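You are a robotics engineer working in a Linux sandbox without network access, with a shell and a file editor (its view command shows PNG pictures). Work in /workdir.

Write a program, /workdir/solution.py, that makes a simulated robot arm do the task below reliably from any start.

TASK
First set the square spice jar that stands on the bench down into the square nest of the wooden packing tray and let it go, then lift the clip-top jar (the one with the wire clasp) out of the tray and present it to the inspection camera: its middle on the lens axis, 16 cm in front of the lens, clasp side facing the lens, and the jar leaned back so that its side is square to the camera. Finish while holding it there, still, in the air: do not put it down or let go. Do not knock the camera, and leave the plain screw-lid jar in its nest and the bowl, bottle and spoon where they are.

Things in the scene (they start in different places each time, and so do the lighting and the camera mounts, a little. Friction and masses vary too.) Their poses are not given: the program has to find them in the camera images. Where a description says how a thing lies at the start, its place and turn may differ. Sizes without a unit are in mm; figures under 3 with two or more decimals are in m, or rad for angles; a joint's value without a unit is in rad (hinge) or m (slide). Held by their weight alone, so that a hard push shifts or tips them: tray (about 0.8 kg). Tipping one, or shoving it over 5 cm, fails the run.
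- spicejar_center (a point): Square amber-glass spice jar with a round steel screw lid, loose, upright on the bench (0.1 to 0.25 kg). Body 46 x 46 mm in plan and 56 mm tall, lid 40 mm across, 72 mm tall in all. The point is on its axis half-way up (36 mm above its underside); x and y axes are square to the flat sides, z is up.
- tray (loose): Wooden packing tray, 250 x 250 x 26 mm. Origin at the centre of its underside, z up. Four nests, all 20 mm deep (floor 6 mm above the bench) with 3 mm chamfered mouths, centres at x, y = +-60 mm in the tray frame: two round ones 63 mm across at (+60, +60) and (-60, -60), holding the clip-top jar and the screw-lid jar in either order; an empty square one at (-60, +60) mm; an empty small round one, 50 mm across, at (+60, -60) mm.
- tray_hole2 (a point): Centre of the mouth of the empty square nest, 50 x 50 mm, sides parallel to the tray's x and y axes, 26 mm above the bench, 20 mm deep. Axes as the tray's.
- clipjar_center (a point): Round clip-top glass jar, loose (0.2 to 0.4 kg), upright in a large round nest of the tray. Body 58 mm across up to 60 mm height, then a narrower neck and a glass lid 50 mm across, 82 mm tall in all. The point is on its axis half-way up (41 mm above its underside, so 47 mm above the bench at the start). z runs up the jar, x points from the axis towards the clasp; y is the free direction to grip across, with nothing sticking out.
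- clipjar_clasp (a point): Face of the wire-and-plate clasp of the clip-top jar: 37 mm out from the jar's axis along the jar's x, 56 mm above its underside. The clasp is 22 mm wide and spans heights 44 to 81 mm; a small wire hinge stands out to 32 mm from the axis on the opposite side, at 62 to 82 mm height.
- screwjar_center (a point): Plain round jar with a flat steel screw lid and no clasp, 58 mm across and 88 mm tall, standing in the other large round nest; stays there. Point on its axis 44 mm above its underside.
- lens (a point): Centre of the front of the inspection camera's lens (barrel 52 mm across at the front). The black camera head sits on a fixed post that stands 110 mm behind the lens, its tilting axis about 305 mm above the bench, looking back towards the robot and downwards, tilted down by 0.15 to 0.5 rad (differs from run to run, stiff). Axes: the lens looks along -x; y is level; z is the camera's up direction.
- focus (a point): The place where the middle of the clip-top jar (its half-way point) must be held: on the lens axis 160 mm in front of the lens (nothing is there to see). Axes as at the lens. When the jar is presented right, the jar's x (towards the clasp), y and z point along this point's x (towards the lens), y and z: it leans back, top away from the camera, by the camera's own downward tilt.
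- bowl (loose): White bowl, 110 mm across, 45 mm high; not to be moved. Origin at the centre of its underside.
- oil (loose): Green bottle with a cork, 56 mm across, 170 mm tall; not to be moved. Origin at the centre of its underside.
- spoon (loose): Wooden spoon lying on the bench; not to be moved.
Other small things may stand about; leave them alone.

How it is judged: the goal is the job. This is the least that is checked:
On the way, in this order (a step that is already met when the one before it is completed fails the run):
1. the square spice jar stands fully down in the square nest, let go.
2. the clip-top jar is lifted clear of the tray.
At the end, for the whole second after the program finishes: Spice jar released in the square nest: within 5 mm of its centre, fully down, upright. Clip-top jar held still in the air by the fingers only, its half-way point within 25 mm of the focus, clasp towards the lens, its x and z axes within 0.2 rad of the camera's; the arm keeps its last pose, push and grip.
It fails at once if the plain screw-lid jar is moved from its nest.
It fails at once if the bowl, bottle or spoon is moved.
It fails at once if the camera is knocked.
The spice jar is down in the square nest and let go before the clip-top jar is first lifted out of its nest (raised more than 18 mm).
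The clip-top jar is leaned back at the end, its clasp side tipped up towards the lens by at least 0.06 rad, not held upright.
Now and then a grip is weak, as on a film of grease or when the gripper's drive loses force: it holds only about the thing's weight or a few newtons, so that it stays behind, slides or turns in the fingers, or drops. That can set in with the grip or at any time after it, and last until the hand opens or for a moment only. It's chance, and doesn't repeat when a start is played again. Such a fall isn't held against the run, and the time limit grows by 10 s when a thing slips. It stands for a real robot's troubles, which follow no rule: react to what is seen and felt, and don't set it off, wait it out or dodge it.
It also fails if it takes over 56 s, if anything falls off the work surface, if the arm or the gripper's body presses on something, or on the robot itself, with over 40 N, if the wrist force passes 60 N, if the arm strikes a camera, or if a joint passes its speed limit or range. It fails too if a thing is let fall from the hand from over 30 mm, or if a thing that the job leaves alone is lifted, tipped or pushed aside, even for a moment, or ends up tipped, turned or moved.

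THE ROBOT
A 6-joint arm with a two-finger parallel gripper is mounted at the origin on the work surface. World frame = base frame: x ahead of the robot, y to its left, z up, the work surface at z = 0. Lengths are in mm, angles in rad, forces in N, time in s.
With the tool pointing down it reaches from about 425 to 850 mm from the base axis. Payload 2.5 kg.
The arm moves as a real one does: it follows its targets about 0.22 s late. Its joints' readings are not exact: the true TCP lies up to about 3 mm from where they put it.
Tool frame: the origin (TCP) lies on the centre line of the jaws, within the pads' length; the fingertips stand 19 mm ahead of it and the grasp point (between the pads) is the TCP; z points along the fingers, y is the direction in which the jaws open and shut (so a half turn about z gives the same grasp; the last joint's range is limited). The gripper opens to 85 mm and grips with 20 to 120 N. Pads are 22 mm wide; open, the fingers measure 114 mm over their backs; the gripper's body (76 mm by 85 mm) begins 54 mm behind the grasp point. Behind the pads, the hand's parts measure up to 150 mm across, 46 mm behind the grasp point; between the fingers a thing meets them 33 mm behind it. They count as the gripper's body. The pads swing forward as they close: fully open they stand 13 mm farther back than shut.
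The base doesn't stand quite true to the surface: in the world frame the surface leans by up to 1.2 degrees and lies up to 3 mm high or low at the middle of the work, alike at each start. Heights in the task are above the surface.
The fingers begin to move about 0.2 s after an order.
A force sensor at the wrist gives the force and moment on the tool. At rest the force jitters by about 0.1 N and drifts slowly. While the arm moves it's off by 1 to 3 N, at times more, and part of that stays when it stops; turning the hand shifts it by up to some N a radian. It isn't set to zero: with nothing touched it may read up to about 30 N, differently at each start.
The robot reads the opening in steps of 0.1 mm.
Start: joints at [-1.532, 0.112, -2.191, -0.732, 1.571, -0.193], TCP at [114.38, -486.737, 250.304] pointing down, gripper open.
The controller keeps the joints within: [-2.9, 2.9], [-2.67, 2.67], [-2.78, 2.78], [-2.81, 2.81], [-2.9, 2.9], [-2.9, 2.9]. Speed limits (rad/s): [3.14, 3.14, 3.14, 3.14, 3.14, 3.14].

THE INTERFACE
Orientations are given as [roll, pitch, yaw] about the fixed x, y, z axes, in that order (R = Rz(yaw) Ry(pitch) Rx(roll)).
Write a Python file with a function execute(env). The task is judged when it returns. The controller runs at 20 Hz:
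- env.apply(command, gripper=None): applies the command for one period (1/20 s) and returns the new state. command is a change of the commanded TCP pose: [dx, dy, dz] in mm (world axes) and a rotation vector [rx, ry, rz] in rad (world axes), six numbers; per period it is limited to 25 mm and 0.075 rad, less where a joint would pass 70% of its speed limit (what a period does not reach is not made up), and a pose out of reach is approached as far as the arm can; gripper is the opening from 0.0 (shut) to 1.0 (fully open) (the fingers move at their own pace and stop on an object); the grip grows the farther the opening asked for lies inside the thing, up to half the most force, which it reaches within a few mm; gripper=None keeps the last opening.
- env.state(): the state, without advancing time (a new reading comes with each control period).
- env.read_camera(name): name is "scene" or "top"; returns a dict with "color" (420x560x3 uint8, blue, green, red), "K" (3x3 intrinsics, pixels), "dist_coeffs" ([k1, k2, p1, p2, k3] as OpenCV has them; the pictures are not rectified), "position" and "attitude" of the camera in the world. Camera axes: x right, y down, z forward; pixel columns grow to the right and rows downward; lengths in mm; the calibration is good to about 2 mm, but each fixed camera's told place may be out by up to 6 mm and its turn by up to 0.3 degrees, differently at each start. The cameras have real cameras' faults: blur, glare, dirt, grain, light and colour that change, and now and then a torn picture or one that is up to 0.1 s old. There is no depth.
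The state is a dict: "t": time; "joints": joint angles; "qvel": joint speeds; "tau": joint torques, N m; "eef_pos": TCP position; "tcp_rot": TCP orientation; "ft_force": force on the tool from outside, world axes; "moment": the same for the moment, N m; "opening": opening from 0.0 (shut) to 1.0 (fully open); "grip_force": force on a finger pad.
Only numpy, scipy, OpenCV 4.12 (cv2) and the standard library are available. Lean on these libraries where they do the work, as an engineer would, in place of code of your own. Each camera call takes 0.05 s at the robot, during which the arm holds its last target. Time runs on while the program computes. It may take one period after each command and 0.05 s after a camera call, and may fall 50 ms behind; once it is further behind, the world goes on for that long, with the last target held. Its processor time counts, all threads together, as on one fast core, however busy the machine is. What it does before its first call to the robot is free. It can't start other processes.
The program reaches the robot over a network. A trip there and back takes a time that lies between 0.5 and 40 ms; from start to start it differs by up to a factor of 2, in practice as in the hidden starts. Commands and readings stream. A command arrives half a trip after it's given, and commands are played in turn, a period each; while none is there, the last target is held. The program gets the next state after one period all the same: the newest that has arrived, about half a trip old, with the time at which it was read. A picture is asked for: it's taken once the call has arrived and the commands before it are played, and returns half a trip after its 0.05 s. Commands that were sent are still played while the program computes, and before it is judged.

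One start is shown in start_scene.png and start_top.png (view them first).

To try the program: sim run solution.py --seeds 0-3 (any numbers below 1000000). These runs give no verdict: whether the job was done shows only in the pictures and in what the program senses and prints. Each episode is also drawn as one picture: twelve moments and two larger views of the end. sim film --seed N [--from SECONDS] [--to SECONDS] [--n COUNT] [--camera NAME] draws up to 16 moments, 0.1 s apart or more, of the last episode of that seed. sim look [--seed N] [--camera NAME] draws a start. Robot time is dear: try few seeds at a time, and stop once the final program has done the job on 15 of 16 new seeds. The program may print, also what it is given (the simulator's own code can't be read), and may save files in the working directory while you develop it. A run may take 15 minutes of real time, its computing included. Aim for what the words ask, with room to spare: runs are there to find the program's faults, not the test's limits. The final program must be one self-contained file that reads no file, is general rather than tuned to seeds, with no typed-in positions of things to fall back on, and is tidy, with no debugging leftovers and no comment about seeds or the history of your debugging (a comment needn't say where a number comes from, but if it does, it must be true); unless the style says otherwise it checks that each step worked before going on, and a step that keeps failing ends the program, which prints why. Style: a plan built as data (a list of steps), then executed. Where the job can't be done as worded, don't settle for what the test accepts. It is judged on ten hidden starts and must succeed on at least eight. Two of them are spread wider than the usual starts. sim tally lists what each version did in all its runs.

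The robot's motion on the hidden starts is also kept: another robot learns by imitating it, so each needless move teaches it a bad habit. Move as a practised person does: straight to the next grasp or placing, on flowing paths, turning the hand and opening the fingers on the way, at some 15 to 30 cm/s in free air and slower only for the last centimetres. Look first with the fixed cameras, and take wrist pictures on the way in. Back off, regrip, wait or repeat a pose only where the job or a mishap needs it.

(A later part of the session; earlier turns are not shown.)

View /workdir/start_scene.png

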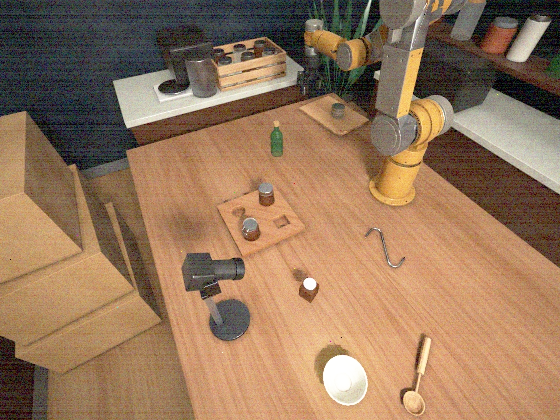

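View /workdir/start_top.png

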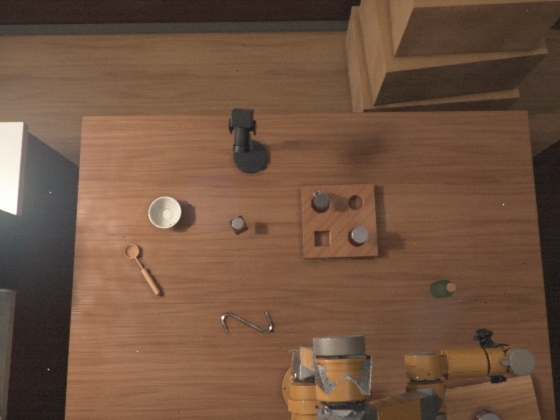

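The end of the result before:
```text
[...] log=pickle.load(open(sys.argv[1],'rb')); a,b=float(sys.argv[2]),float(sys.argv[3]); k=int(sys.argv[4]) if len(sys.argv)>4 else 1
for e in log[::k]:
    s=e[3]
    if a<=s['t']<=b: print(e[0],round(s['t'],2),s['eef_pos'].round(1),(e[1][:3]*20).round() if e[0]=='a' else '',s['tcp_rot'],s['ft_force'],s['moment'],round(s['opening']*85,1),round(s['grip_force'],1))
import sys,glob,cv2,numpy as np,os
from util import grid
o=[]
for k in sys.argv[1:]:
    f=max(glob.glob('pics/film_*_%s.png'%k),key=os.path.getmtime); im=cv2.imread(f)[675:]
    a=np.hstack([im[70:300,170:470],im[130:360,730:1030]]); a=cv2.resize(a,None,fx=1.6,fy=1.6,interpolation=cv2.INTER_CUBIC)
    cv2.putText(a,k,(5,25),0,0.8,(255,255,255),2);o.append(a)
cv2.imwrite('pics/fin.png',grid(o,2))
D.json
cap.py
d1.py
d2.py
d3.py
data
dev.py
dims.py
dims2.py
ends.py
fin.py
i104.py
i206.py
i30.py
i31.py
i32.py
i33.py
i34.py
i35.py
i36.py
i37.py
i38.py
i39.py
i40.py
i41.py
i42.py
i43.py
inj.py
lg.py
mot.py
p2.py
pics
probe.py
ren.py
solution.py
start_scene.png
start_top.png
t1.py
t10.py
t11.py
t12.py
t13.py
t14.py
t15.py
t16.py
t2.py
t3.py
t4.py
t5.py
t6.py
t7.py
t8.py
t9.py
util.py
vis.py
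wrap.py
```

```bash
cd /workdir && sed -n 305,545p solution.py
```

```bash
cd /workdir && sed -n 545,775p solution.py
```

```text
        """One Gauss-Newton step of the unknowns towards the edges found."""
        slots = [(name, i) for name, entries in unknowns.items() for i in entries]
        frames = {edges.frame for edges in self.edges.values()}
        groups = [[edges for edges in self.edges.values() if edges.picture.name == name] for name in ("top", "scene")]
        groups = [(group, np.vstack([e.normals for e in group]), np.hstack([e.targets for e in group]),
                   np.hstack([e.weights for e in group])) for group in groups if group]

        def moved(step):
            values = {name: value.copy() for name, value in self.values.items()}
            for (name, i), change in zip(slots, step):
                values[name][i] += change
            return values

        def residuals(step):
            values = moved(step)
            poses = {frame: self.pose(frame, values) for frame in frames | {"tray", *self.nests}}
            rows = [0.1 * step] + [(values[name] - mean) / spread for name, (mean, spread) in self.PRIORS.items()]
            rows += [2 * (poses[jar][1] - poses["tray"][0] @ nest - poses["tray"][1])[:2] for jar, nest in self.nests.items()]
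            for group, normals, targets, weights in groups:
                picture = group[0].picture
                points = np.vstack([e.points @ poses[e.frame][0].T + poses[e.frame][1] for e in group])
                rows.append(2 * weights * ((picture.project(points, values[picture.name]) * normals).sum(1) - targets))
            return np.concatenate(rows)

        zero = np.zeros(len(slots))
        self.values = moved(np.linalg.lstsq(approx_fprime(zero, residuals, 1e-6), -residuals(zero), rcond=None)[0])

    def fit(self, pictures, parts, unknowns, reaches):
        for reach in reaches:
            for picture in pictures:
                self.trace(picture, parts, reach)
            self.solve(unknowns)

    def forget(self):
        """Drop the edges and ties gathered so far; the values stay."""
        self.edges, self.nests = {}, {}


def in_hand(held):
    """Attitude and origin of a held jar in the tool's frame."""
    shift, depth, pitch = held
    return turn(y=pitch) @ turn(x=np.pi), turn(y=pitch) @ (shift, 0, depth)


# ---------------------------------------------------------------- finding things

def disc_response(plan, radius):
    """How much brighter a disc is than most of the ring round it."""
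    size = int(1.4 * radius / CELL) | 1
    angles = np.linspace(0, 2 * np.pi, 8, endpoint=False)
    shifts = np.round((radius + 14) / CELL * np.c_[np.cos(angles), np.sin(angles)]).astype(int)
    soft = cv2.blur(plan, (3, 3))
    return cv2.blur(plan, (size, size)) - np.sort([np.roll(soft, shift, (0, 1)) for shift in shifts], axis=0)[-3]


def peaks(response, count):
    """Places and heights of the highest peaks of a response on GRID."""
    response = cv2.GaussianBlur(response, (0, 0), 1.0)
    cells = np.argwhere(response == ndimage.maximum_filter(response, 11))
    cells = cells[np.argsort(-response[tuple(cells.T)])[:count]]
    return [(GRID[tuple(cell)], response[tuple(cell)]) for cell in cells]


def find_lids(scene, pictures, height):
    """Small grey discs at about this height: seen from the top, and borne out from the side."""
    top, side = (disc_response(scene.plan_view(p, p.greyness, height), radius) for p, radius in zip(pictures, (24, 28)))
    return [lid for lid in peaks(top + 0.7 * np.minimum(ndimage.maximum_filter(side, 9), top + 0.1), 7) if lid[1] > 0.15]


def guess_tray(scene, pictures):
    """Place the tray and its two jars, from the pair of lids that stand a nest diagonal apart."""
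    top = pictures[0]
    marks = [box((-26, 26), (-26, 26), (24,)) + SQUARE_NEST, drum(26, (24,)) + SMALL_NEST, box((-125, 125), (-125, 125), (26,))]
    options = []
    for (a, score_a), (b, score_b) in itertools.permutations(find_lids(scene, pictures, 88), 2):
        if abs(np.linalg.norm(a - b) - 170) < 14:
            tray = np.r_[(a + b) / 2, wrap(bearing(a - b) - np.pi / 4), 0]
            fit = sum(scene.contrast([top], [Part("tray", mark, "color")], {**scene.values, "tray": tray}) for mark in marks)
            options.append((fit * min(score_a, score_b), tray, (a, b)))
    if not options:
        raise Failure("no two lids stand as they would in the tray")
    _, scene.values["tray"], places = max(options, key=lambda option: option[0])
    nests = [np.array([side, side, NEST_FLOOR]) for side in (60.0, -60.0)]
    # The glass lid is darker than the steel one.
    glass = int(np.argmax([sample(top.darkness, scene.pixels(top, "tray", drum(10, (82,)) + nest)).mean() for nest in nests]))
    for jar, i in (("clip", glass), ("screw", 1 - glass)):
        scene.values[jar], scene.nests[jar] = np.r_[places[i], 0, NEST_FLOOR], nests[i]


def turn_spice(scene, pictures):
    """Turn the spice jar's square body to where it fits best; returns how well it fits."""
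    x, y, _, rise = scene.values["spice"]
    body = [Part("spice", SPICE_BODY, "dark")]
    scene.choose("spice", [np.array([x, y, yaw, rise]) for yaw in np.arange(0, np.pi / 2, np.pi / 24)],
                 lambda values: scene.contrast(pictures, body, values))
    return scene.contrast(pictures, body)


def guess_spice(scene, pictures):
    """Place the spice jar at the lid off the tray that has a dark square body under it."""
    options = []
    for place, score in find_lids(scene, pictures, 70):
        if np.abs(scene.in_tray(np.r_[place, 0])[:2]).max() > 135:
            scene.values["spice"] = np.r_[place, 0, 0]
            options.append((score * turn_spice(scene, pictures[:1]), scene.values["spice"]))
    if not options:
        raise Failure("the spice jar is not to be seen")
    scene.values["spice"] = max(options, key=lambda option: option[0])[1]


def turn_head(scene, pictures, foot):
    """Turn and tilt the camera's head on its foot to where it covers most black."""
    core = np.vstack([box((-10, 10, 30), (-26, 26), (-22, 22)), drum(20, (-85, -70, -55, -40), "x")[::4]]) + LENS_AXIS
    poses = [np.r_[foot - (turn(z=yaw) @ FOOT)[:2], yaw, tilt]
             for yaw in np.arange(-1.2, 1.21, 0.08) for tilt in (0.15, 0.25, 0.35, 0.45, 0.55)]
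    scene.choose("stand", poses, lambda values: sum(
        sample(p.channel["black"], scene.pixels(p, "head", core, values)).mean() for p in pictures))


def guess_camera(scene, pictures):
    top, side = (disc_response(scene.plan_view(p, p.channel["black"], 5), 60) for p in pictures)
    turn_head(scene, pictures, peaks(np.minimum(top, ndimage.maximum_filter(side, 5)), 1)[0][0])


def clasp_scores(scene, picture, angles):
    """For each turn of the clasp, how much it explains that a plain jar would not show."""
    lid, body = (scene.pixels(picture, "clip", solid) for solid in (CLIP_LID, drum(30, (18, 60))))
    corner = np.round(scene.pixels(picture, "clip", 62 * UP)) - 16
    patch = np.dstack(np.meshgrid(np.arange(33), np.arange(33))) + corner
    pixels = patch.reshape(-1, 2)
    gaps = [outside(pixels, hull) for hull in (lid, body)]
    masks = [1 / (1 + np.exp(gap / blur)) for gap in gaps for blur in (0.4, 0.9)]
    plain = np.c_[np.ones(len(pixels)), pixels - corner, np.transpose(masks), masks[0] * masks[2]]
    others = CAMERA[:4] + JAR_PARTS["screw"] + JAR_PARTS["spice"]
    free = np.min([outside(pixels, scene.pixels(picture, part.frame, part.solid)) for part in others], axis=0) > 1.5
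    if free.sum() < 100:
        return np.zeros(len(angles))
    grey = sample(picture.greyness, patch).ravel()
    seen = np.c_[np.maximum(grey, np.median(grey) - 0.03), sample(picture.darkness, patch).ravel()]
    odd = seen - plain @ np.linalg.lstsq(plain[free], seen[free], rcond=None)[0]
    extra = free * (1 - masks[0]) * (odd[:, 0] + 0.25 * np.abs(odd[:, 1]) * (gaps[1] > 1))
    points = np.stack([CLASP @ turn(z=angle - scene.values["clip"][2]).T for angle in angles])
    spots = scene.pixels(picture, "clip", points)
    rotation, origin = scene.pose("clip")
    shown = (points[..., :2] @ ((picture.position - origin) @ rotation)[:2] > 0) | (outside(spots, body) > 0)
    return (sample(extra.reshape(33, 33).astype(np.float32), spots - corner) * shown).mean(1)


def turn_clasp(scene, pictures):
    """Find the clasp. In doubt, take the side away from the robot, from which the jar can be presented."""
    angles = np.arange(-np.pi, np.pi, 0.025)
    scores = sum(clasp_scores(scene, picture, angles) for picture in pictures)
    scene.values["clip"][2] = angles[np.argmax(scores * (1 + 0.3 * np.cos(angles)))]


def survey(pictures):
    """The whole scene, from a picture of each camera."""
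    scene = Scene()
    guess_tray(scene, pictures)
    guess_spice(scene, pictures)
    guess_camera(scene, pictures)
    discs = [part if part.channel in ("grey", "neutral") else part._replace(channel=None) for part in THINGS]
    scene.fit(pictures, discs, {**Scene.UNKNOWNS, "spice": range(2), "stand": range(2)}, (7, 4, 3))
    turn_spice(scene, pictures)
    rotation, origin = scene.pose("stand")
    turn_head(scene, pictures, (origin + rotation @ FOOT)[:2])
    scene.fit(pictures, THINGS, Scene.UNKNOWNS, (3, 2.5, 2))
    turn_clasp(scene, pictures)
    scene.fit(pictures, THINGS, Scene.UNKNOWNS, (2, 1.5))
    turn_clasp(scene, pictures)
    if not 0.05 < scene.values["stand"][3] < 0.65:
        raise Failure("the inspection camera is not seen clearly")
    for jar in ("spice", "clip"):
        scene.values[jar + " at start"] = scene.values[jar].copy()
    scene.background = pictures[1], [Part(jar + " at start", part.solid) for jar in ("spice", "clip") for part in JAR_PARTS[jar]]
    return scene


def see_wrist(scene, pictures, hand):
    """Correct the cameras, and with them all things, against the arm."""
    frame = ("hand", len(scene.hands))
    scene.hands[frame] = hand
    scene.fit(pictures, hiding(CAMERA[:4]) + [Part(frame, WRIST_CAP, "grey")], Scene.UNKNOWNS, (4, 2.5, 1.5))


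def find_bystanders(scene, top):
    """Upright cylinders (x, y, radius, bottom, top) round the bottle and the bowl."""
    bottle = peaks(disc_response(scene.plan_view(top, top.greenness, 60), 28), 1)[0][0]
    bowl = peaks(disc_response(scene.plan_view(top, top.greyness - top.darkness, 40), 55), 1)[0][0]
    return [(*bottle, 36, 0, scene.height(bottle) + 170), (*bowl, 62, 0, scene.height(bowl) + 45)]


def find_room(scene, top):
    """For each cell of GRID, how far it is to anything that does not look like bare bench."""
    plans = [scene.plan_view(top, image, 0) / scale for image, scale in ((top.greyness, 0.14), (top.greenness, 0.04), (top.darkness, 0.25))]
    odd = np.any([np.abs(cv2.blur(plan, (3, 3)) - cv2.blur(plan, (31, 31))) > 1 for plan in plans], axis=0)
    return CELL * ndimage.distance_transform_edt(~odd)


def find_again(scene, pictures, jar):
    """Find a jar that has left the hand and stands on the bench, on the tray or in a nest."""
    other = "clip" if jar == "spice" else "spice"
    tall = JARS[jar].height
    parts = hiding(CAMERA + JAR_PARTS["screw"] + JAR_PARTS[other]) + JAR_PARTS[jar]
    options = []
    for rise in (0.0, NEST_FLOOR + NEST_DEPTH):
        for place, score in find_lids(scene, pictures, tall + rise):
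            if score > 0.3 and min(np.linalg.norm(place - scene.values[name][:2]) for name in ("screw", other)) > 40:
                scene.forget()
                scene.values[jar] = np.r_[place, 0, rise]
                scene.fit(pictures, parts[:-1], {jar: (0, 1, 3)}, (5, 3, 2))
                if -8 < scene.values[jar][3] < 36:
                    options.append((score * scene.contrast(pictures, parts[:-1]), scene.values[jar]))
    scene.forget()
    if not options or max(option[0] for option in options) < 3.5:
        raise Failure(f"the {JARS[jar].name} is not seen standing upright")
    scene.values[jar] = max(options, key=lambda option: option[0])[1]
    if np.abs(scene.in_tray(scene.pose(jar)[1])[:2]).max() > 140:
        scene.values[jar][3] = 0.0
        scene.fit(pictures, parts[:-1], {jar: (0, 1)}, (3, 2))
    (turn_spice if jar == "spice" else turn_clasp)(scene, pictures)


def see_held_jar(scene, side, hand, opening, expected):
    """How the clip-top jar sits in the hand, from how its glass dims what the scene camera saw at the start.

    A pose far from the expected one is taken only on clear evidence.
    """
    scene.forget()
    scene.hands["holding"] = hand
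    before, changed = scene.background
    dimming = 100 * np.log((before.color[..., 1:].sum(2) + 20) / (side.color[..., 1:].sum(2) + 20))
    side.channel["dimming"] = dimming
    parts = changed + hiding(CAMERA[:4] + JAR_PARTS["spice"]) + gripper_parts("holding", opening) + HELD_CLIP

    def evidence(values):
        (_, _, pixels, normals), = scene.visible_outlines(side, parts, values)
        if len(pixels) == 0:
            return 0.0
        steps = find_edges(dimming, pixels, normals, 1.0)[1]
        far = np.linalg.norm((values["held"] - expected) / (1, 8, 0.12))
```

```text
        far = np.linalg.norm((values["held"] - expected) / (1, 8, 0.12))
        return np.sum(np.minimum(steps / 14, 1) - 0.5) - 3 * min(far, 1)

    scene.choose("held", [expected + (0, slide, pitch) for slide in np.arange(-5, 26, 5) for pitch in np.arange(-0.56, 0.17, 0.08)],
                 evidence)
    if evidence(scene.values) < 2:
        return expected
    scene.fit([side], parts, {"held": (1, 2)}, (1.5, 1.5))
    return scene.values["held"]


# ---------------------------------------------------------------- the arm

PERIOD = 0.05
FULL_OPENING = 85.0
DOWN = turn(x=np.pi)
START = turn(z=-1.339) @ DOWN, np.array([114.38, -486.737, 250.304])    # the controller's first target
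CRUISE, CREEP, ACCELERATION, TURN_RATE = 270.0, 14.0, 600.0, 1.2
NEAREST = 440.0         # paths keep this far from the base axis, unless they start or end nearer
WRIST_LIMIT = 2.8
FIRM_GRIP = 20.0
SENSOR_BEHIND = 183.0   # from the TCP to the point that the wrist's moments are about

Path = namedtuple("Path", "positions rotations")


def wrist_angle(rotation, position):
    """About what the last joint reads with the hand in this pose."""
    return wrap(bearing(position) - 0.22 - bearing(rotation[:, 0]))


def make_path(start, end, rise, drop, lift, inward):
    """A smooth path that leaves straight up by rise and arrives straight down by drop.

    In between it turns the hand and swings round the base, raised by lift and drawn in by inward.
    """
    (r0, p0), (r1, p1) = start, end
    z0, z1 = p0[2] + 1.5 * rise + 0.7 * lift, p1[2] + 1.3 * drop + 0.7 * lift
    corners = [p0] + ([p0 + 0.6 * rise * UP, np.r_[p0[:2], z0]] if rise else [])
    for u in (0.25, 0.5, 0.75):
        point = (p0 + u * (p1 - p0))[:2]
        bulge = np.sqrt(np.sin(np.pi * u))
        radius = max(np.hypot(*point) - inward * bulge, min(NEAREST, np.hypot(*p0[:2]), np.hypot(*p1[:2])))
        corners.append(np.r_[radius * point / np.hypot(*point), z0 + u * (z1 - z0) + 0.3 * lift * bulge])
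    corners += ([np.r_[p1[:2], z1], p1 + 0.7 * drop * UP] if drop else []) + [p1]
    knots = np.r_[0, 0, np.linspace(0, 1, len(corners) - 1), 1, 1]
    positions = BSpline(knots, np.array(corners), 2)(np.linspace(0, 1, 160))
    for _ in range(12):
        positions[1:-1] = (positions[:-2] + positions[1:-1] + positions[2:]) / 3
    along = np.r_[0, np.cumsum(np.linalg.norm(np.diff(positions, axis=0), axis=1))]
    u = np.clip((along - rise) / max(along[-1] - rise - drop, 1.0), 0, 1)[:, None]
    u = u * u * (3 - 2 * u)
    yaw = bearing(p1) - bearing(p0) - wrist_angle(*end) + wrist_angle(*start)
    lean = Rotation.from_matrix(turn(z=-yaw) @ r1 @ r0.T).as_rotvec()
    return Path(positions, Rotation.from_rotvec(u * yaw * UP) * Rotation.from_rotvec(u * lean) * Rotation.from_matrix(r0))


def path_times(path, end_speed):
    """When each point of a path is passed, within the limits of speed, acceleration and turning."""
    lengths = np.linalg.norm(np.diff(path.positions, axis=0), axis=1) + 1e-6
    along = np.r_[0, np.cumsum(lengths)]
    headings = np.diff(path.positions, axis=0) / lengths[:, None]
    bend = np.r_[0, np.linalg.norm(np.diff(headings, axis=0), axis=1) / lengths[1:], 0] + 1e-9
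    twist = np.r_[(path.rotations[1:] * path.rotations[:-1].inv()).magnitude() / lengths, 0] + 1e-9
    speed = np.min([np.sqrt(1.5 * ACCELERATION / bend), TURN_RATE / twist, 30 + 3.5 * (along[-1] - along)], axis=0)
    speed = np.r_[0, np.minimum(speed, CRUISE)[1:-1], end_speed]
    gain = 2 * ACCELERATION * along
    squared = np.minimum.accumulate(speed ** 2 - gain) + gain
    squared = np.minimum.accumulate((squared + gain)[::-1])[::-1] - gain
    speed = np.sqrt(np.maximum(squared, 0))
    return np.r_[0, np.cumsum(2 * lengths / (speed[1:] + speed[:-1] + 1e-6))]


class Arm:
    """Sends poses to the robot, keeps its readings and watches the grip."""

    def __init__(self, env):
        self.env = env
        self.state = env.state()
        self.rotation, self.position = START
        self.width = None       # the opening at which a held jar was gripped
        self.needs_firm_grip = False
        self.weak_periods = 0
        self.wrenches = [self.wrench]

    @property
    def pose(self):
        return Rotation.from_euler("xyz", self.state["tcp_rot"]).as_matrix(), np.array(self.state["eef_pos"])

    @property
    def opening(self):
        return FULL_OPENING * self.state["opening"]

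    @property
    def wrench(self):
        return np.r_[self.state["ft_force"], self.state["moment"]]

    @property
    def free_wrench(self):
        """What the wrist read a moment ago."""
        return np.median(self.wrenches[-10:-2] or self.wrenches, axis=0)

    def step(self, position=None, rotation=None, opening=None):
        position = self.position if position is None else position
        rotation = self.rotation if rotation is None else rotation
        command = np.r_[position - self.position, Rotation.from_matrix(rotation @ self.rotation.T).as_rotvec()]
        self.state = self.env.apply(command, None if opening is None else opening / FULL_OPENING)
        self.rotation, self.position = rotation, position
        self.wrenches.append(self.wrench)
        self.weak_periods = self.weak_periods + 1 if self.state["grip_force"] < FIRM_GRIP else 0
        slipped = self.width and self.opening < self.width - 3
        if slipped or (self.needs_firm_grip and self.weak_periods >= 3):
            self.width, self.needs_firm_grip = None, False
            self.halt()
            raise Failure("the jar slipped in the fingers") if slipped else WeakGrip("the grip went weak")

    def halt(self):
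        """Draw the target back towards where the arm is, and let the arm come to rest."""
        lag = self.pose[1] - self.position
        self.step(self.position + lag * min(1, 18 / (np.linalg.norm(lag) + 1e-9)))
        for _ in range(5):
            self.step()

    def follow(self, path, opening=None, end_speed=0.0):
        times = path_times(path, end_speed)
        ticks = np.linspace(0, times[-1], int(np.ceil(times[-1] / PERIOD)) + 1)[1:]
        positions = np.transpose([np.interp(ticks, times, axis) for axis in path.positions.T])
        for position, rotation in zip(positions, Slerp(times, path.rotations)(ticks).as_matrix()):
            self.step(position, rotation, opening)
            if np.linalg.norm((self.wrench - self.free_wrench)[:3]) > 18:
                self.halt()
                raise Failure("the hand met something on its way")

    def settle(self, within):
        for _ in range(20):
            if np.linalg.norm(self.pose[1] - self.position) < within:
                return
            self.step()
        self.rotation, self.position = self.pose
        raise Failure("the arm does not get to where it is sent")

    def lower(self, lowest):
        """Creep down, yielding to pushes from the side, until something bears from below.

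        Returns the height and the load there, or None if nothing did down to lowest.
        """
        while self.position[2] > lowest:
            free = self.free_wrench
            self.step(self.position - CREEP * PERIOD * UP)
            load = self.wrench - free
            if load[2] > 3.5 or np.hypot(*load[:2]) > 5:
                height = self.pose[1][2]
                for _ in range(3):
                    self.step(np.r_[self.position[:2], height + 0.3])
                loads = np.array(self.wrenches[-4:]) - free
                self.wrenches = [free] * 10
                if loads[-2:, 2].mean() > 2.5:
                    return height, np.average(loads, axis=0, weights=loads[:, 2] ** 2)
                self.step(self.position + np.r_[np.clip(0.4 * loads[-2:, :2].mean(0), -1.5, 1.5), 0])
        return None

    def edge_over(self, shift):
        """Take the weight off what was touched and move a little to the side."""
        start, wrenches = self.position, list(self.wrenches)
        for part in (0, 0, 0.5, 1, 1, 1):
            self.step(start + 1.8 * UP + part * shift)
        self.wrenches = wrenches

    def open_to(self, opening, clear_of):
        """Open the fingers, and wait until they stand wider than clear_of."""
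        self.width, self.needs_firm_grip = None, False
        for _ in range(25):
            self.step(opening=opening)
            if self.opening > clear_of:
                return
        raise Failure("the fingers do not open")

    def look(self, count, names=("top", "scene")):
        frames = [[self.env.read_camera(name) for name in names] for _ in range(count)]
        self.state = self.env.state()
        return [Picture(name, series) for name, series in zip(names, zip(*frames))]


# ---------------------------------------------------------------- the job

# grip: the TCP's height above the jar's underside; opening: the fingers' opening on the way in.
Jar = namedtuple("Jar", "name width radius height grip opening")
JARS = {"spice": Jar("spice jar", 46, 33, 72, 48, 72), "clip": Jar("clip-top jar", 58, 37, 82, 55, 85),
        "screw": Jar("screw-lid jar", 58, 30, 88, None, None)}
MARGIN = 18.0       # the clearance that paths seek
SEATING_BIAS = 1.0  # the spice jar tends to land this much farther along the tool's x than it is aimed


class Job:
    """The steps of the plan. Each checks its own outcome and raises Failure if it did not work."""

    def __init__(self, env):
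        self.arm = Arm(env)
        self.scene = self.bystanders = self.room = None
        self.wrist_look_due = True
        self.held = None        # how a jar sits in the hand, as in Scene; None with an empty hand
        self.quarter = 0        # by how many quarter turns the hand is turned from the tray when seating
        self.seated = False     # the spice jar is known to stand on the floor of its nest
        self.put_back = False   # after a mishap, the jar was stood again just where it was picked up

    # ---- moving clear of things

    def obstacles(self, jar):
        """Upright cylinders (x, y, radius, bottom, top) round all things but this jar."""
        rows = list(self.bystanders)
        for name in JARS.keys() - {jar}:
            x, y, z = self.scene.pose(name)[1]
            rows.append((x, y, JARS[name].radius, z, z + JARS[name].height))
        rotation, origin = self.scene.pose("head")
        rows.append((*origin[:2], 48, origin[2] - 50, origin[2] + 15))
        rows.append((*(origin + 18 * rotation[:, 0])[:2], 14, 0, origin[2]))
        for ahead, radius in ((-10, 42), (40, 28), (70, 30)):
            x, y, z = origin - ahead * rotation[:, 0]
            rows.append((x, y, radius, z - 32, z + 36))
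        return np.array(rows)

    def crowding(self, positions, rotations, opening, jar):
        """For each pose, by how much the hand and what it holds come nearer than MARGIN to anything."""
        side = opening / 2 + 7
        # Upright cylinders: their centres in the tool's frame, their radii and their half heights.
        hand = [(0, 0, -85, 45, 31), (0, 0, -150, 42, 35), (0, 0, -225, 38, 40)]
        hand += [(0, sign * y, z, radius, half) for sign in (-1, 1)
                 for y, z, radius, half in ((side, 0, 12, 18), (side + 8, -40, 22, 20))]
        if self.held is not None:
            hand.append((0, 0, self.held[1] - 30, JARS[jar].radius, 30))
        hand, things = np.array(hand, float), self.obstacles(jar)
```

```bash
cd /workdir && ls -lt data | head -8; cat > tc.py <<'E'
import pickle,sys,numpy as np
np.set_printoptions(precision=1,suppress=True,linewidth=200)
log=[e for e in pickle.load(open(sys.argv[1],'rb')) if e[0]=='a']
a,b=float(sys.argv[2]),float(sys.argv[3])
L=[e for e in log if a<=e[3]['t']<=b]
f0=np.median([np.r_[e[3]['ft_force'],e[3]['moment']] for e in L[:6]],axis=0)
for e in L:
    s=e[3]; l=np.r_[s['ft_force'],s['moment']]-f0
    print(round(s['t'],2),np.array(s['eef_pos']),'F',l[:3],'lev',(np.array([-231*l[0]-1000*l[4],-231*l[1]+1000*l[3]])/l[2]).round() if l[2]>1 else '',round(s['opening']*85,1),round(s['tcp_rot'][2],2))
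E
python3 tc.py data/s206.pkl 7 11 | awk 'NR%1==0' | head -90
```

```bash
cd /workdir && python3 tc.py data/s043.pkl 7.5 13 | head -120
```

```text
total 720036
-rw-r--r-- 1 agent agent 15029698 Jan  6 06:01 s043.pkl
-rw-r--r-- 1 agent agent 27171272 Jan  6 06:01 s042.pkl
-rw-r--r-- 1 agent agent 15022141 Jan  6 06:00 s041.pkl
-rw-r--r-- 1 agent agent 19905181 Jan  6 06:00 s206.pkl
-rw-r--r-- 1 agent agent 22123697 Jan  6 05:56 s040.pkl
-rw-r--r-- 1 agent agent 14999637 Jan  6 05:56 s104.pkl
-rw-r--r-- 1 agent agent 15020941 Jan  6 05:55 s106.pkl
7.04 [530.4 130.4  96.5] F [ 0.1 -0.  -0.2] lev  44.7 1.45
7.09 [532.3 117.3  96.9] F [ 0.1 -0.3 -0.2] lev  44.7 1.45
7.14 [534.2 104.3  97.4] F [-1.   0.   0.7] lev  44.7 1.45
7.19 [536.1  91.1  97.7] F [-1.5  0.2  0.5] lev  44.7 1.45
7.24 [537.9  78.   98.1] F [-0.1  0.5  0.2] lev  44.7 1.45
7.29 [539.9  64.9  98.7] F [ 1.4 -0.  -0.3] lev  44.7 1.45
7.34 [541.6  51.8  99.1] F [ 1.1 -0.4 -0.9] lev  44.7 1.45
7.39 [543.2  38.8  99.3] F [ 0.6 -0.2 -0. ] lev  44.7 1.45
7.44 [545.   25.7  99.7] F [0.9 1.2 0.4] lev  44.7 1.45
7.49 [546.9  12.5 100.3] F [1.1 0.6 0.2] lev  44.7 1.45
7.54 [549.   -0.6 101.2] F [ 1.5 -0.3 -0.6] lev  44.7 1.45
7.59 [551.2 -13.8 102.1] F [-0.3  0.5  0.7] lev  44.7 1.45
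7.64 [553.1 -26.9 102.7] F [ 0.4 -0.5 -0.6] lev  44.7 1.45
7.69 [554.8 -39.7 103. ] F [ 0.4  0.5 -0.5] lev  44.7 1.45
7.74 [556.5 -51.8 103.3] F [-0.3 -0.3 -2.2] lev  44.7 1.45
7.79 [558.  -63.  103.5] F [ 0.8 -1.3 -0.2] lev  44.7 1.44
7.84 [559.3 -73.2 103.5] F [ 0.2 -0.5 -0.9] lev  44.7 1.44
7.89 [560.5 -82.2 103.5] F [ 0.2 -1.1 -0.6] lev  44.7 1.44
7.94 [561.6 -89.8 103.1] F [ 0.5 -0.9 -0.3] lev  44.7 1.44
7.99 [562.7 -95.9 102.5] F [-1.  -1.2 -0.1] lev  44.7 1.44
8.04 [ 563.4 -100.4  101.4] F [-0.2 -1.2 -0.1] lev  44.7 1.44
8.09 [ 563.6 -103.4   99.2] F [ 0.5 -0.7  0.2] lev  44.7 1.44
8.14 [ 563.6 -105.1   96.4] F [-0.1 -1.1 -1.2] lev  44.7 1.45
8.19 [ 563.8 -106.3   93.8] F [ 0.7 -0.5 -1. ] lev  44.7 1.45
8.24 [ 564.1 -107.1   91.4] F [ 0.7 -0.6 -1.2] lev  44.7 1.45
8.29 [ 564.2 -107.6   89.1] F [-0.2 -0.8 -0.9] lev  44.7 1.45
8.34 [ 564.3 -107.9   87.1] F [ 0.1 -0.5 -0.1] lev  44.7 1.45
8.39 [ 564.4 -108.2   85.5] F [-0.4 -0.6 -0.5] lev  44.7 1.45
8.44 [ 564.6 -108.4   84.3] F [ 0.5 -0.5 -0.8] lev  44.7 1.45
8.49 [ 564.7 -108.7   83.4] F [ 0.4 -0.4 -0.8] lev  44.7 1.45
8.54 [ 564.9 -108.8   82.6] F [ 0.6 -0.1 -0.9] lev  44.7 1.45
8.59 [ 564.9 -108.9   81.9] F [ 0.2 -0.3 -0.7] lev  44.7 1.45
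8.64 [ 565.  -109.    81.1] F [ 0.7 -0.5 -0.7] lev  44.7 1.45
8.69 [ 565.  -109.1   80.4] F [ 0.6 -0.2 -0.7] lev  44.7 1.45
8.74 [ 565.  -109.2   79.7] F [ 0.4  0.  -0.5] lev  44.7 1.45
8.79 [ 565.  -109.2   78.9] F [ 0.2 -0.1 -0.1] lev  44.7 1.45
8.84 [ 565.3 -109.4   78.7] F [-0.4  0.4  2.8] lev [-46. -28.] 44.7 1.45
8.89 [ 565.9 -109.6   78.6] F [-1.1  0.4  6.3] lev [-21.   3.] 44.7 1.45
8.94 [ 566.2 -109.7   78.4] F [-0.9 -0.2  8.1] lev [-11.  31.] 44.7 1.45
8.99 [ 566.2 -109.6   78.5] F [-0.4 -0.2  6. ] lev [-10.  33.] 44.7 1.45
9.04 [ 566.2 -109.6   78.4] F [-0.2 -0.3  6. ] lev [-13.  32.] 44.7 1.45
9.09 [ 566.2 -109.6   78.5] F [ 1.1 -0.5  3.5] lev [-18.  45.] 44.7 1.45
9.14 [ 566.  -109.5   78.6] F [ 2.4 -0.7  1.6] lev [-52.  67.] 44.7 1.45
9.19 [ 565.8 -109.5   78.6] F [ 0.4 -0.1  2.8] lev [-34.  10.] 44.7 1.45
9.24 [ 565.3 -109.3   78.2] F [0.1 0.  0.3] lev  50.6 1.45
9.29 [ 565.1 -109.3   78.2] F [-0.  -0.1  0.9] lev  57.8 1.45
9.34 [ 565.2 -109.3   78.6] F [ 0.3 -0.4  1.4] lev [-56.  72.] 65.0 1.45
9.39 [ 565.2 -109.3   78.7] F [ 0.5 -0.3  0.9] lev  71.9 1.45
9.44 [ 565.  -109.3   78.9] F [-0.  -0.4  0.7] lev  78.6 1.45
9.49 [ 564.9 -109.2   79.6] F [0.4 0.2 0.8] lev  76.1 1.45
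9.54 [ 564.6 -109.1   80.9] F [0.2 0.3 0.2] lev  72.1 1.45
9.59 [ 564.5 -109.1   83.4] F [1.  0.  0.6] lev  72.0 1.45
9.64 [ 564.5 -109.1   87.2] F [0.8 0.3 0.4] lev  72.0 1.45
9.69 [ 564.6 -109.1   92.4] F [ 0.2 -0.5  0.3] lev  72.0 1.45
9.74 [ 564.7 -109.2   99. ] F [ 0.4 -1.5 -0.4] lev  72.0 1.45
9.79 [ 564.8 -109.2  106.6] F [1.  0.2 0.9] lev  72.0 1.45
9.84 [ 564.7 -109.2  114.6] F [0.4 0.2 0. ] lev  72.0 1.45
9.89 [ 564.3 -109.5  122.7] F [ 0.7  0.7 -0.3] lev  72.0 1.45
9.94 [ 563.7 -110.7  130.6] F [ 0.3  1.3 -0.1] lev  72.0 1.45
9.99 [ 562.2 -113.   138.2] F [1.8 0.5 0.6] lev  72.0 1.44
10.04 [ 559.  -116.4  144.7] F [0.7 1.7 1.7] lev [ -75. -189.] 72.0 1.44
10.09 [ 554.3 -121.1  150.3] F [-0.1  1.4  0.9] lev  72.0 1.43
10.14 [ 548.4 -127.1  155.2] F [0.9 0.7 2.4] lev [-72. -47.] 72.0 1.42
10.19 [ 541.5 -134.4  159.5] F [0.2 0.1 1.5] lev [-26.  13.] 72.0 1.41
10.24 [ 533.7 -142.4  163.3] F [0.3 0.7 1.3] lev [ -43. -115.] 72.0 1.39
10.29 [ 525.4 -150.9  166.8] F [0.4 0.5 1.3] lev [-61. -72.] 72.0 1.37
10.34 [ 516.8 -159.7  170. ] F [-0.4  1.1  1.2] lev [  94. -192.] 72.0 1.35
10.39 [ 508.1 -168.7  173.2] F [0.5 1.  2.4] lev [-41. -94.] 72.0 1.33
10.44 [ 499.1 -177.9  176.2] F [0.6 0.2 1.7] lev [-71. -30.] 72.0 1.3
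10.49 [ 490.1 -187.1  179.3] F [ 1.2 -0.3  0.4] lev  72.0 1.27
10.54 [ 481.  -196.4  182.2] F [0.  0.  0.7] lev  72.0 1.24
10.59 [ 471.9 -205.7  185.2] F [-0.8  1.   1.8] lev [ 131. -137.] 72.0 1.21
10.64 [ 462.8 -215.   188.2] F [ 0.7 -0.8 -0.3] lev  72.0 1.17
10.69 [ 453.6 -224.3  191.1] F [-0.5 -0.9  0.8] lev  72.0 1.14
10.74 [ 444.5 -233.6  194. ] F [ 0.8 -0.6  0.2] lev  72.0 1.11
10.79 [ 435.3 -242.9  196.9] F [ 0.1 -1.7  0.6] lev  72.0 1.07
10.84 [ 426.2 -252.2  199.8] F [ 0.1 -1.1  0.9] lev  72.0 1.04
10.89 [ 417.  -261.5  202.7] F [ 0.8 -1.4  2. ] lev [-53. 159.] 72.0 1.01
10.94 [ 407.8 -270.8  205.6] F [ 0.8 -0.8  2.5] lev [-37.  66.] 72.0 0.98
10.99 [ 398.7 -280.1  208.5] F [ 1.2 -1.1  1.5] lev [-120.  150.] 72.0 0.95
```

```text
7.52 [485.  -60.9 102.4] F [ 0.1 -0.1 -0.5] lev  44.7 0.25
7.57 [485.9 -67.2 101.9] F [0.1 0.  0.3] lev  44.7 0.25
7.62 [486.7 -72.  100.8] F [-0.1 -0.1  0.5] lev  44.7 0.24
7.67 [486.8 -75.1  98.6] F [-0.   0.5  0. ] lev  44.7 0.24
7.72 [487.  -77.2  96.1] F [-0.4  0.  -0. ] lev  44.7 0.24
7.77 [487.4 -78.6  93.7] F [ 0. -0. -0.] lev  44.7 0.24
7.82 [487.5 -79.4  91.1] F [-0.1  0.1 -0. ] lev  44.7 0.24
7.87 [487.6 -79.9  88.7] F [-0.1 -0.1 -0.3] lev  44.7 0.24
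7.92 [487.7 -80.3  86.6] F [-0.1 -0.1 -0.8] lev  44.7 0.24
7.97 [487.8 -80.6  84.9] F [ 0.7  0.6 -0.3] lev  44.7 0.24
8.02 [487.9 -80.8  83.7] F [-0.4  0.5 -0.3] lev  44.7 0.24
8.07 [488.1 -81.   82.7] F [-0.1  0.2 -0. ] lev  44.7 0.24
8.12 [488.2 -81.1  81.9] F [-0.3  0.9 -0.1] lev  44.7 0.24
8.17 [488.3 -81.2  81.1] F [-0.4  0.9 -0.3] lev  44.7 0.24
8.22 [488.3 -81.3  80.4] F [ 0.1  0.4 -0.2] lev  44.7 0.24
8.27 [488.4 -81.4  79.7] F [0.2 0.5 0.4] lev  44.7 0.24
8.32 [488.4 -81.5  78.9] F [-0.1  0.3  0.4] lev  44.7 0.24
8.37 [488.4 -81.5  78.2] F [-0.5  0.6 -0.1] lev  44.7 0.24
8.42 [488.9 -81.7  78.1] F [-0.6  0.8  3.9] lev [-1. -9.] 44.7 0.24
8.47 [489.5 -81.8  78.1] F [-1.7  1.4  9.2] lev [-8. -0.] 44.7 0.24
8.52 [490.1 -82.   78. ] F [-2.2  1.3 12.9] lev [-8. 11.] 44.7 0.24
8.57 [490.1 -82.   78.1] F [-1.   1.1  9.8] lev [-8.  6.] 44.7 0.24
8.62 [490.1 -82.   78.1] F [0.4 0.7 6.4] lev [-9.  5.] 44.7 0.24
8.67 [489.8 -82.   78.1] F [0.7 0.3 3.9] lev [-11.  -3.] 44.7 0.24
8.72 [489.3 -81.8  78.1] F [-0.2  0.8  1.2] lev [  71. -110.] 44.7 0.24
8.77 [488.9 -81.6  78.2] F [-0.3  0.4 -0.8] lev  44.7 0.24
8.82 [488.8 -81.7  78.7] F [-0.2  0.3 -0.4] lev  44.7 0.24
8.87 [488.7 -82.1  79.1] F [ 0.4 -0.1  0.1] lev  44.7 0.24
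8.92 [488.5 -82.3  79.1] F [ 0.   0.2 -0.3] lev  44.7 0.24
8.97 [488.6 -82.5  79.2] F [ 0.   0.2 -0.3] lev  44.7 0.24
9.02 [488.9 -82.8  79.4] F [ 0.7 -0.  -0.5] lev  44.7 0.24
9.07 [489.1 -83.   79.6] F [ 0.6  0.6 -0.5] lev  44.7 0.24
9.12 [489.4 -83.2  79.7] F [0.  0.7 0.2] lev  44.7 0.24
9.17 [489.4 -83.2  79.1] F [ 0.5  0.4 -0.2] lev  44.7 0.24
9.22 [489.3 -83.2  78.4] F [ 0.4  0.3 -0.3] lev  44.7 0.24
9.27 [489.7 -83.3  78.1] F [-0.6  0.7  3.7] lev [  8. -11.] 44.7 0.24
9.32 [490.3 -83.5  78.1] F [-1.5  1.1  7.9] lev [ 6. -4.] 44.7 0.24
9.37 [490.9 -83.7  78. ] F [-2.   1.  11.4] lev [ 1. 10.] 44.7 0.24
9.42 [491.  -83.8  78.1] F [-0.8  0.6  7.9] lev [ 7. 12.] 44.7 0.24
9.47 [491.  -83.8  78.1] F [0.3 0.6 5.4] lev [-1. -0.] 44.7 0.24
9.52 [490.8 -83.7  78.1] F [0.5 0.3 3.8] lev [2. 7.] 44.7 0.24
9.57 [490.3 -83.6  78.1] F [0.2 0.4 1.5] lev [ 36. -54.] 44.7 0.24
9.62 [489.9 -83.4  78.3] F [-0.4  0.3 -0.8] lev  44.7 0.24
9.67 [489.7 -83.6  78.7] F [-0.1  0.7 -0.5] lev  44.7 0.24
9.72 [489.6 -84.1  79.2] F [ 0.4  0.4 -0.2] lev  44.7 0.24
9.77 [489.4 -84.6  79.5] F [ 0.2  0.4 -0.3] lev  44.7 0.24
9.82 [489.3 -84.9  79.7] F [ 0.7  0.6 -0.8] lev  44.7 0.24
9.87 [489.2 -85.1  79.7] F [ 0.5  0.5 -0.5] lev  44.7 0.24
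9.92 [489.  -85.2  79.6] F [ 0.2  0.7 -0.7] lev  44.7 0.24
9.97 [489.1 -85.3  79.6] F [ 0.5  0.5 -0.2] lev  44.7 0.24
10.02 [489.  -85.4  79.2] F [ 0.4  0.3 -0.6] lev  44.7 0.24
10.07 [488.9 -85.5  78.6] F [ 0.2  0.3 -0.6] lev  44.7 0.24
10.12 [489.  -85.5  78. ] F [-1.1  0.8  4.7] lev [ 2. -4.] 44.7 0.24
10.17 [489.6 -85.7  78. ] F [-1.   1.   6.9] lev [  9. -14.] 44.7 0.24
10.22 [489.8 -85.8  77.9] F [-2.1  0.6 11. ] lev [26.  7.] 44.7 0.24
10.27 [489.9 -85.8  77.9] F [-0.4  0.3  8. ] lev [21.  0.] 44.7 0.24
10.32 [489.9 -85.8  77.9] F [0.4 0.4 6. ] lev [23. -8.] 44.7 0.24
10.37 [489.8 -85.8  78. ] F [ 0.8 -0.2  4.3] lev [34.  3.] 44.7 0.24
10.42 [489.4 -85.7  78.1] F [0.8 0.2 3.1] lev [-6. -6.] 44.7 0.24
10.47 [488.9 -85.4  78.1] F [0.3 0.2 0.2] lev  44.7 0.24
10.52 [488.4 -85.4  78.3] F [-0.   0.3 -0.8] lev  44.7 0.24
10.57 [488.  -85.6  78.8] F [ 0.4 -0.2 -0.4] lev  44.7 0.24
10.62 [487.6 -85.8  79.1] F [ 0.3  0.2 -0.2] lev  44.7 0.24
10.67 [487.2 -85.9  79.2] F [ 0.1 -0.2 -0.5] lev  44.7 0.24
10.72 [486.9 -86.   79.2] F [ 0.3 -0.  -0.3] lev  44.7 0.24
10.77 [486.6 -86.   79. ] F [ 0.   0.1 -1. ] lev  44.7 0.24
10.82 [486.9 -86.2  79.4] F [ 0.1  0.2 -0.2] lev  44.7 0.24
10.87 [487.3 -86.4  79.5] F [0.3 0.4 0.3] lev  44.7 0.24
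10.92 [487.1 -86.3  78.8] F [ 0.2  0.7 -0.3] lev  44.7 0.24
10.97 [487.  -86.3  78. ] F [-0.   0.1  1.3] lev [-41.  72.] 44.7 0.24
11.02 [487.1 -86.5  77.5] F [ 0.8 -0.4  0.6] lev  44.7 0.24
11.07 [486.7 -86.6  76.4] F [ 0.9 -1.1 -0.5] lev  44.7 0.24
11.12 [486.6 -86.7  75.6] F [ 0.6 -1.3  0. ] lev  44.7 0.24
11.17 [486.5 -86.7  74.8] F [ 0.4 -1.7 -0.4] lev  44.7 0.24
11.22 [486.4 -86.7  74.1] F [ 0.7 -1.4 -0.2] lev  44.7 0.24
11.27 [486.4 -86.7  73.4] F [ 0.5 -1.5  0.1] lev  44.7 0.24
11.32 [486.5 -86.7  72.7] F [ 0.5 -1.8 -0.4] lev  44.7 0.24
11.37 [486.6 -86.8  72. ] F [ 0.4 -1.9  0.2] lev  44.7 0.24
11.42 [486.6 -86.8  71.3] F [ 0.5 -2.   0.6] lev  44.7 0.24
11.47 [486.7 -86.8  70.6] F [ 0.9 -1.7  0.5] lev  44.7 0.24
11.52 [486.7 -86.7  70. ] F [ 0.5 -1.9 -0. ] lev  44.7 0.24
11.57 [486.8 -86.7  69.3] F [ 0.6 -2.2  0.1] lev  44.7 0.24
11.62 [486.8 -86.8  68.6] F [ 0.7 -1.9  0.3] lev  44.7 0.24
11.67 [486.9 -86.8  67.9] F [ 1.  -2.9  0.2] lev  44.7 0.24
11.72 [486.9 -86.8  67.2] F [ 0.5 -2.4  0.6] lev  44.7 0.24
11.77 [486.9 -86.8  66.5] F [ 0.3 -3.   0.1] lev  44.7 0.24
11.82 [486.9 -86.8  65.9] F [ 0.6 -2.8  0.7] lev  44.7 0.24
11.87 [486.9 -86.8  65.2] F [ 0.4 -2.8  0.2] lev  44.7 0.24
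11.92 [486.9 -86.6  64.4] F [ 0.4 -2.2  0.1] lev  44.7 0.24
11.97 [486.9 -86.5  63.6] F [ 0.5 -2.2  0. ] lev  44.7 0.24
12.02 [486.8 -86.6  62.9] F [ 0.8 -2.3 -0.4] lev  44.7 0.24
12.07 [486.8 -86.6  62.2] F [ 1.  -2.1 -0. ] lev  44.7 0.24
12.12 [486.8 -86.6  61.5] F [ 0.5 -2.4 -0.1] lev  44.7 0.24
12.17 [486.9 -86.6  60.8] F [ 0.9 -2.8  0.1] lev  44.7 0.24
12.22 [486.9 -86.6  60.1] F [ 0.8 -2.5  0.5] lev  44.7 0.24
12.27 [486.9 -86.6  59.5] F [ 1.  -2.4  0.5] lev  44.7 0.24
12.32 [486.9 -86.6  58.8] F [ 1.2 -2.6  0.2] lev  44.7 0.24
12.37 [487.  -86.6  58.2] F [-1.  -1.8  5.9] lev [ 5. -1.] 44.7 0.24
12.42 [487.6 -86.5  58.2] F [-1.3  0.1  9.9] lev [ -7. -30.] 44.7 0.24
12.47 [488.1 -86.4  58.2] F [-1.9  0.7 12.9] lev [ -7. -23.] 44.7 0.24
12.52 [488.2 -86.4  58.2] F [-0.9 -0.1  9.8] lev [ -8. -23.] 44.7 0.24
12.57 [488.2 -86.4  58.2] F [-0.8 -0.3  8.8] lev [ -6. -24.] 44.7 0.24
12.62 [488.1 -86.4  58.2] F [ 0.4 -0.8  5.6] lev [-13. -15.] 44.7 0.24
12.67 [488.  -86.3  58.2] F [ 1.4 -1.6  3.2] lev [-12.  -4.] 44.7 0.24
12.72 [487.9 -86.4  58.2] F [ 1.4 -1.7  2.8] lev [-18. -13.] 44.7 0.24
12.77 [487.3 -85.7  57.7] F [-0.1  0.9  0.6] lev  49.4 0.24
12.82 [486.8 -85.3  57.3] F [-0.2  0.4  0.2] lev  56.6 0.24
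12.87 [486.9 -85.6  57.7] F [0.1 0.4 1. ] lev [-32. -43.] 63.8 0.24
12.92 [487.1 -85.5  57.9] F [0.4 0.5 0.8] lev  70.8 0.24
12.97 [486.9 -85.6  58.2] F [0.3 0.5 0.4] lev  77.5 0.24
```

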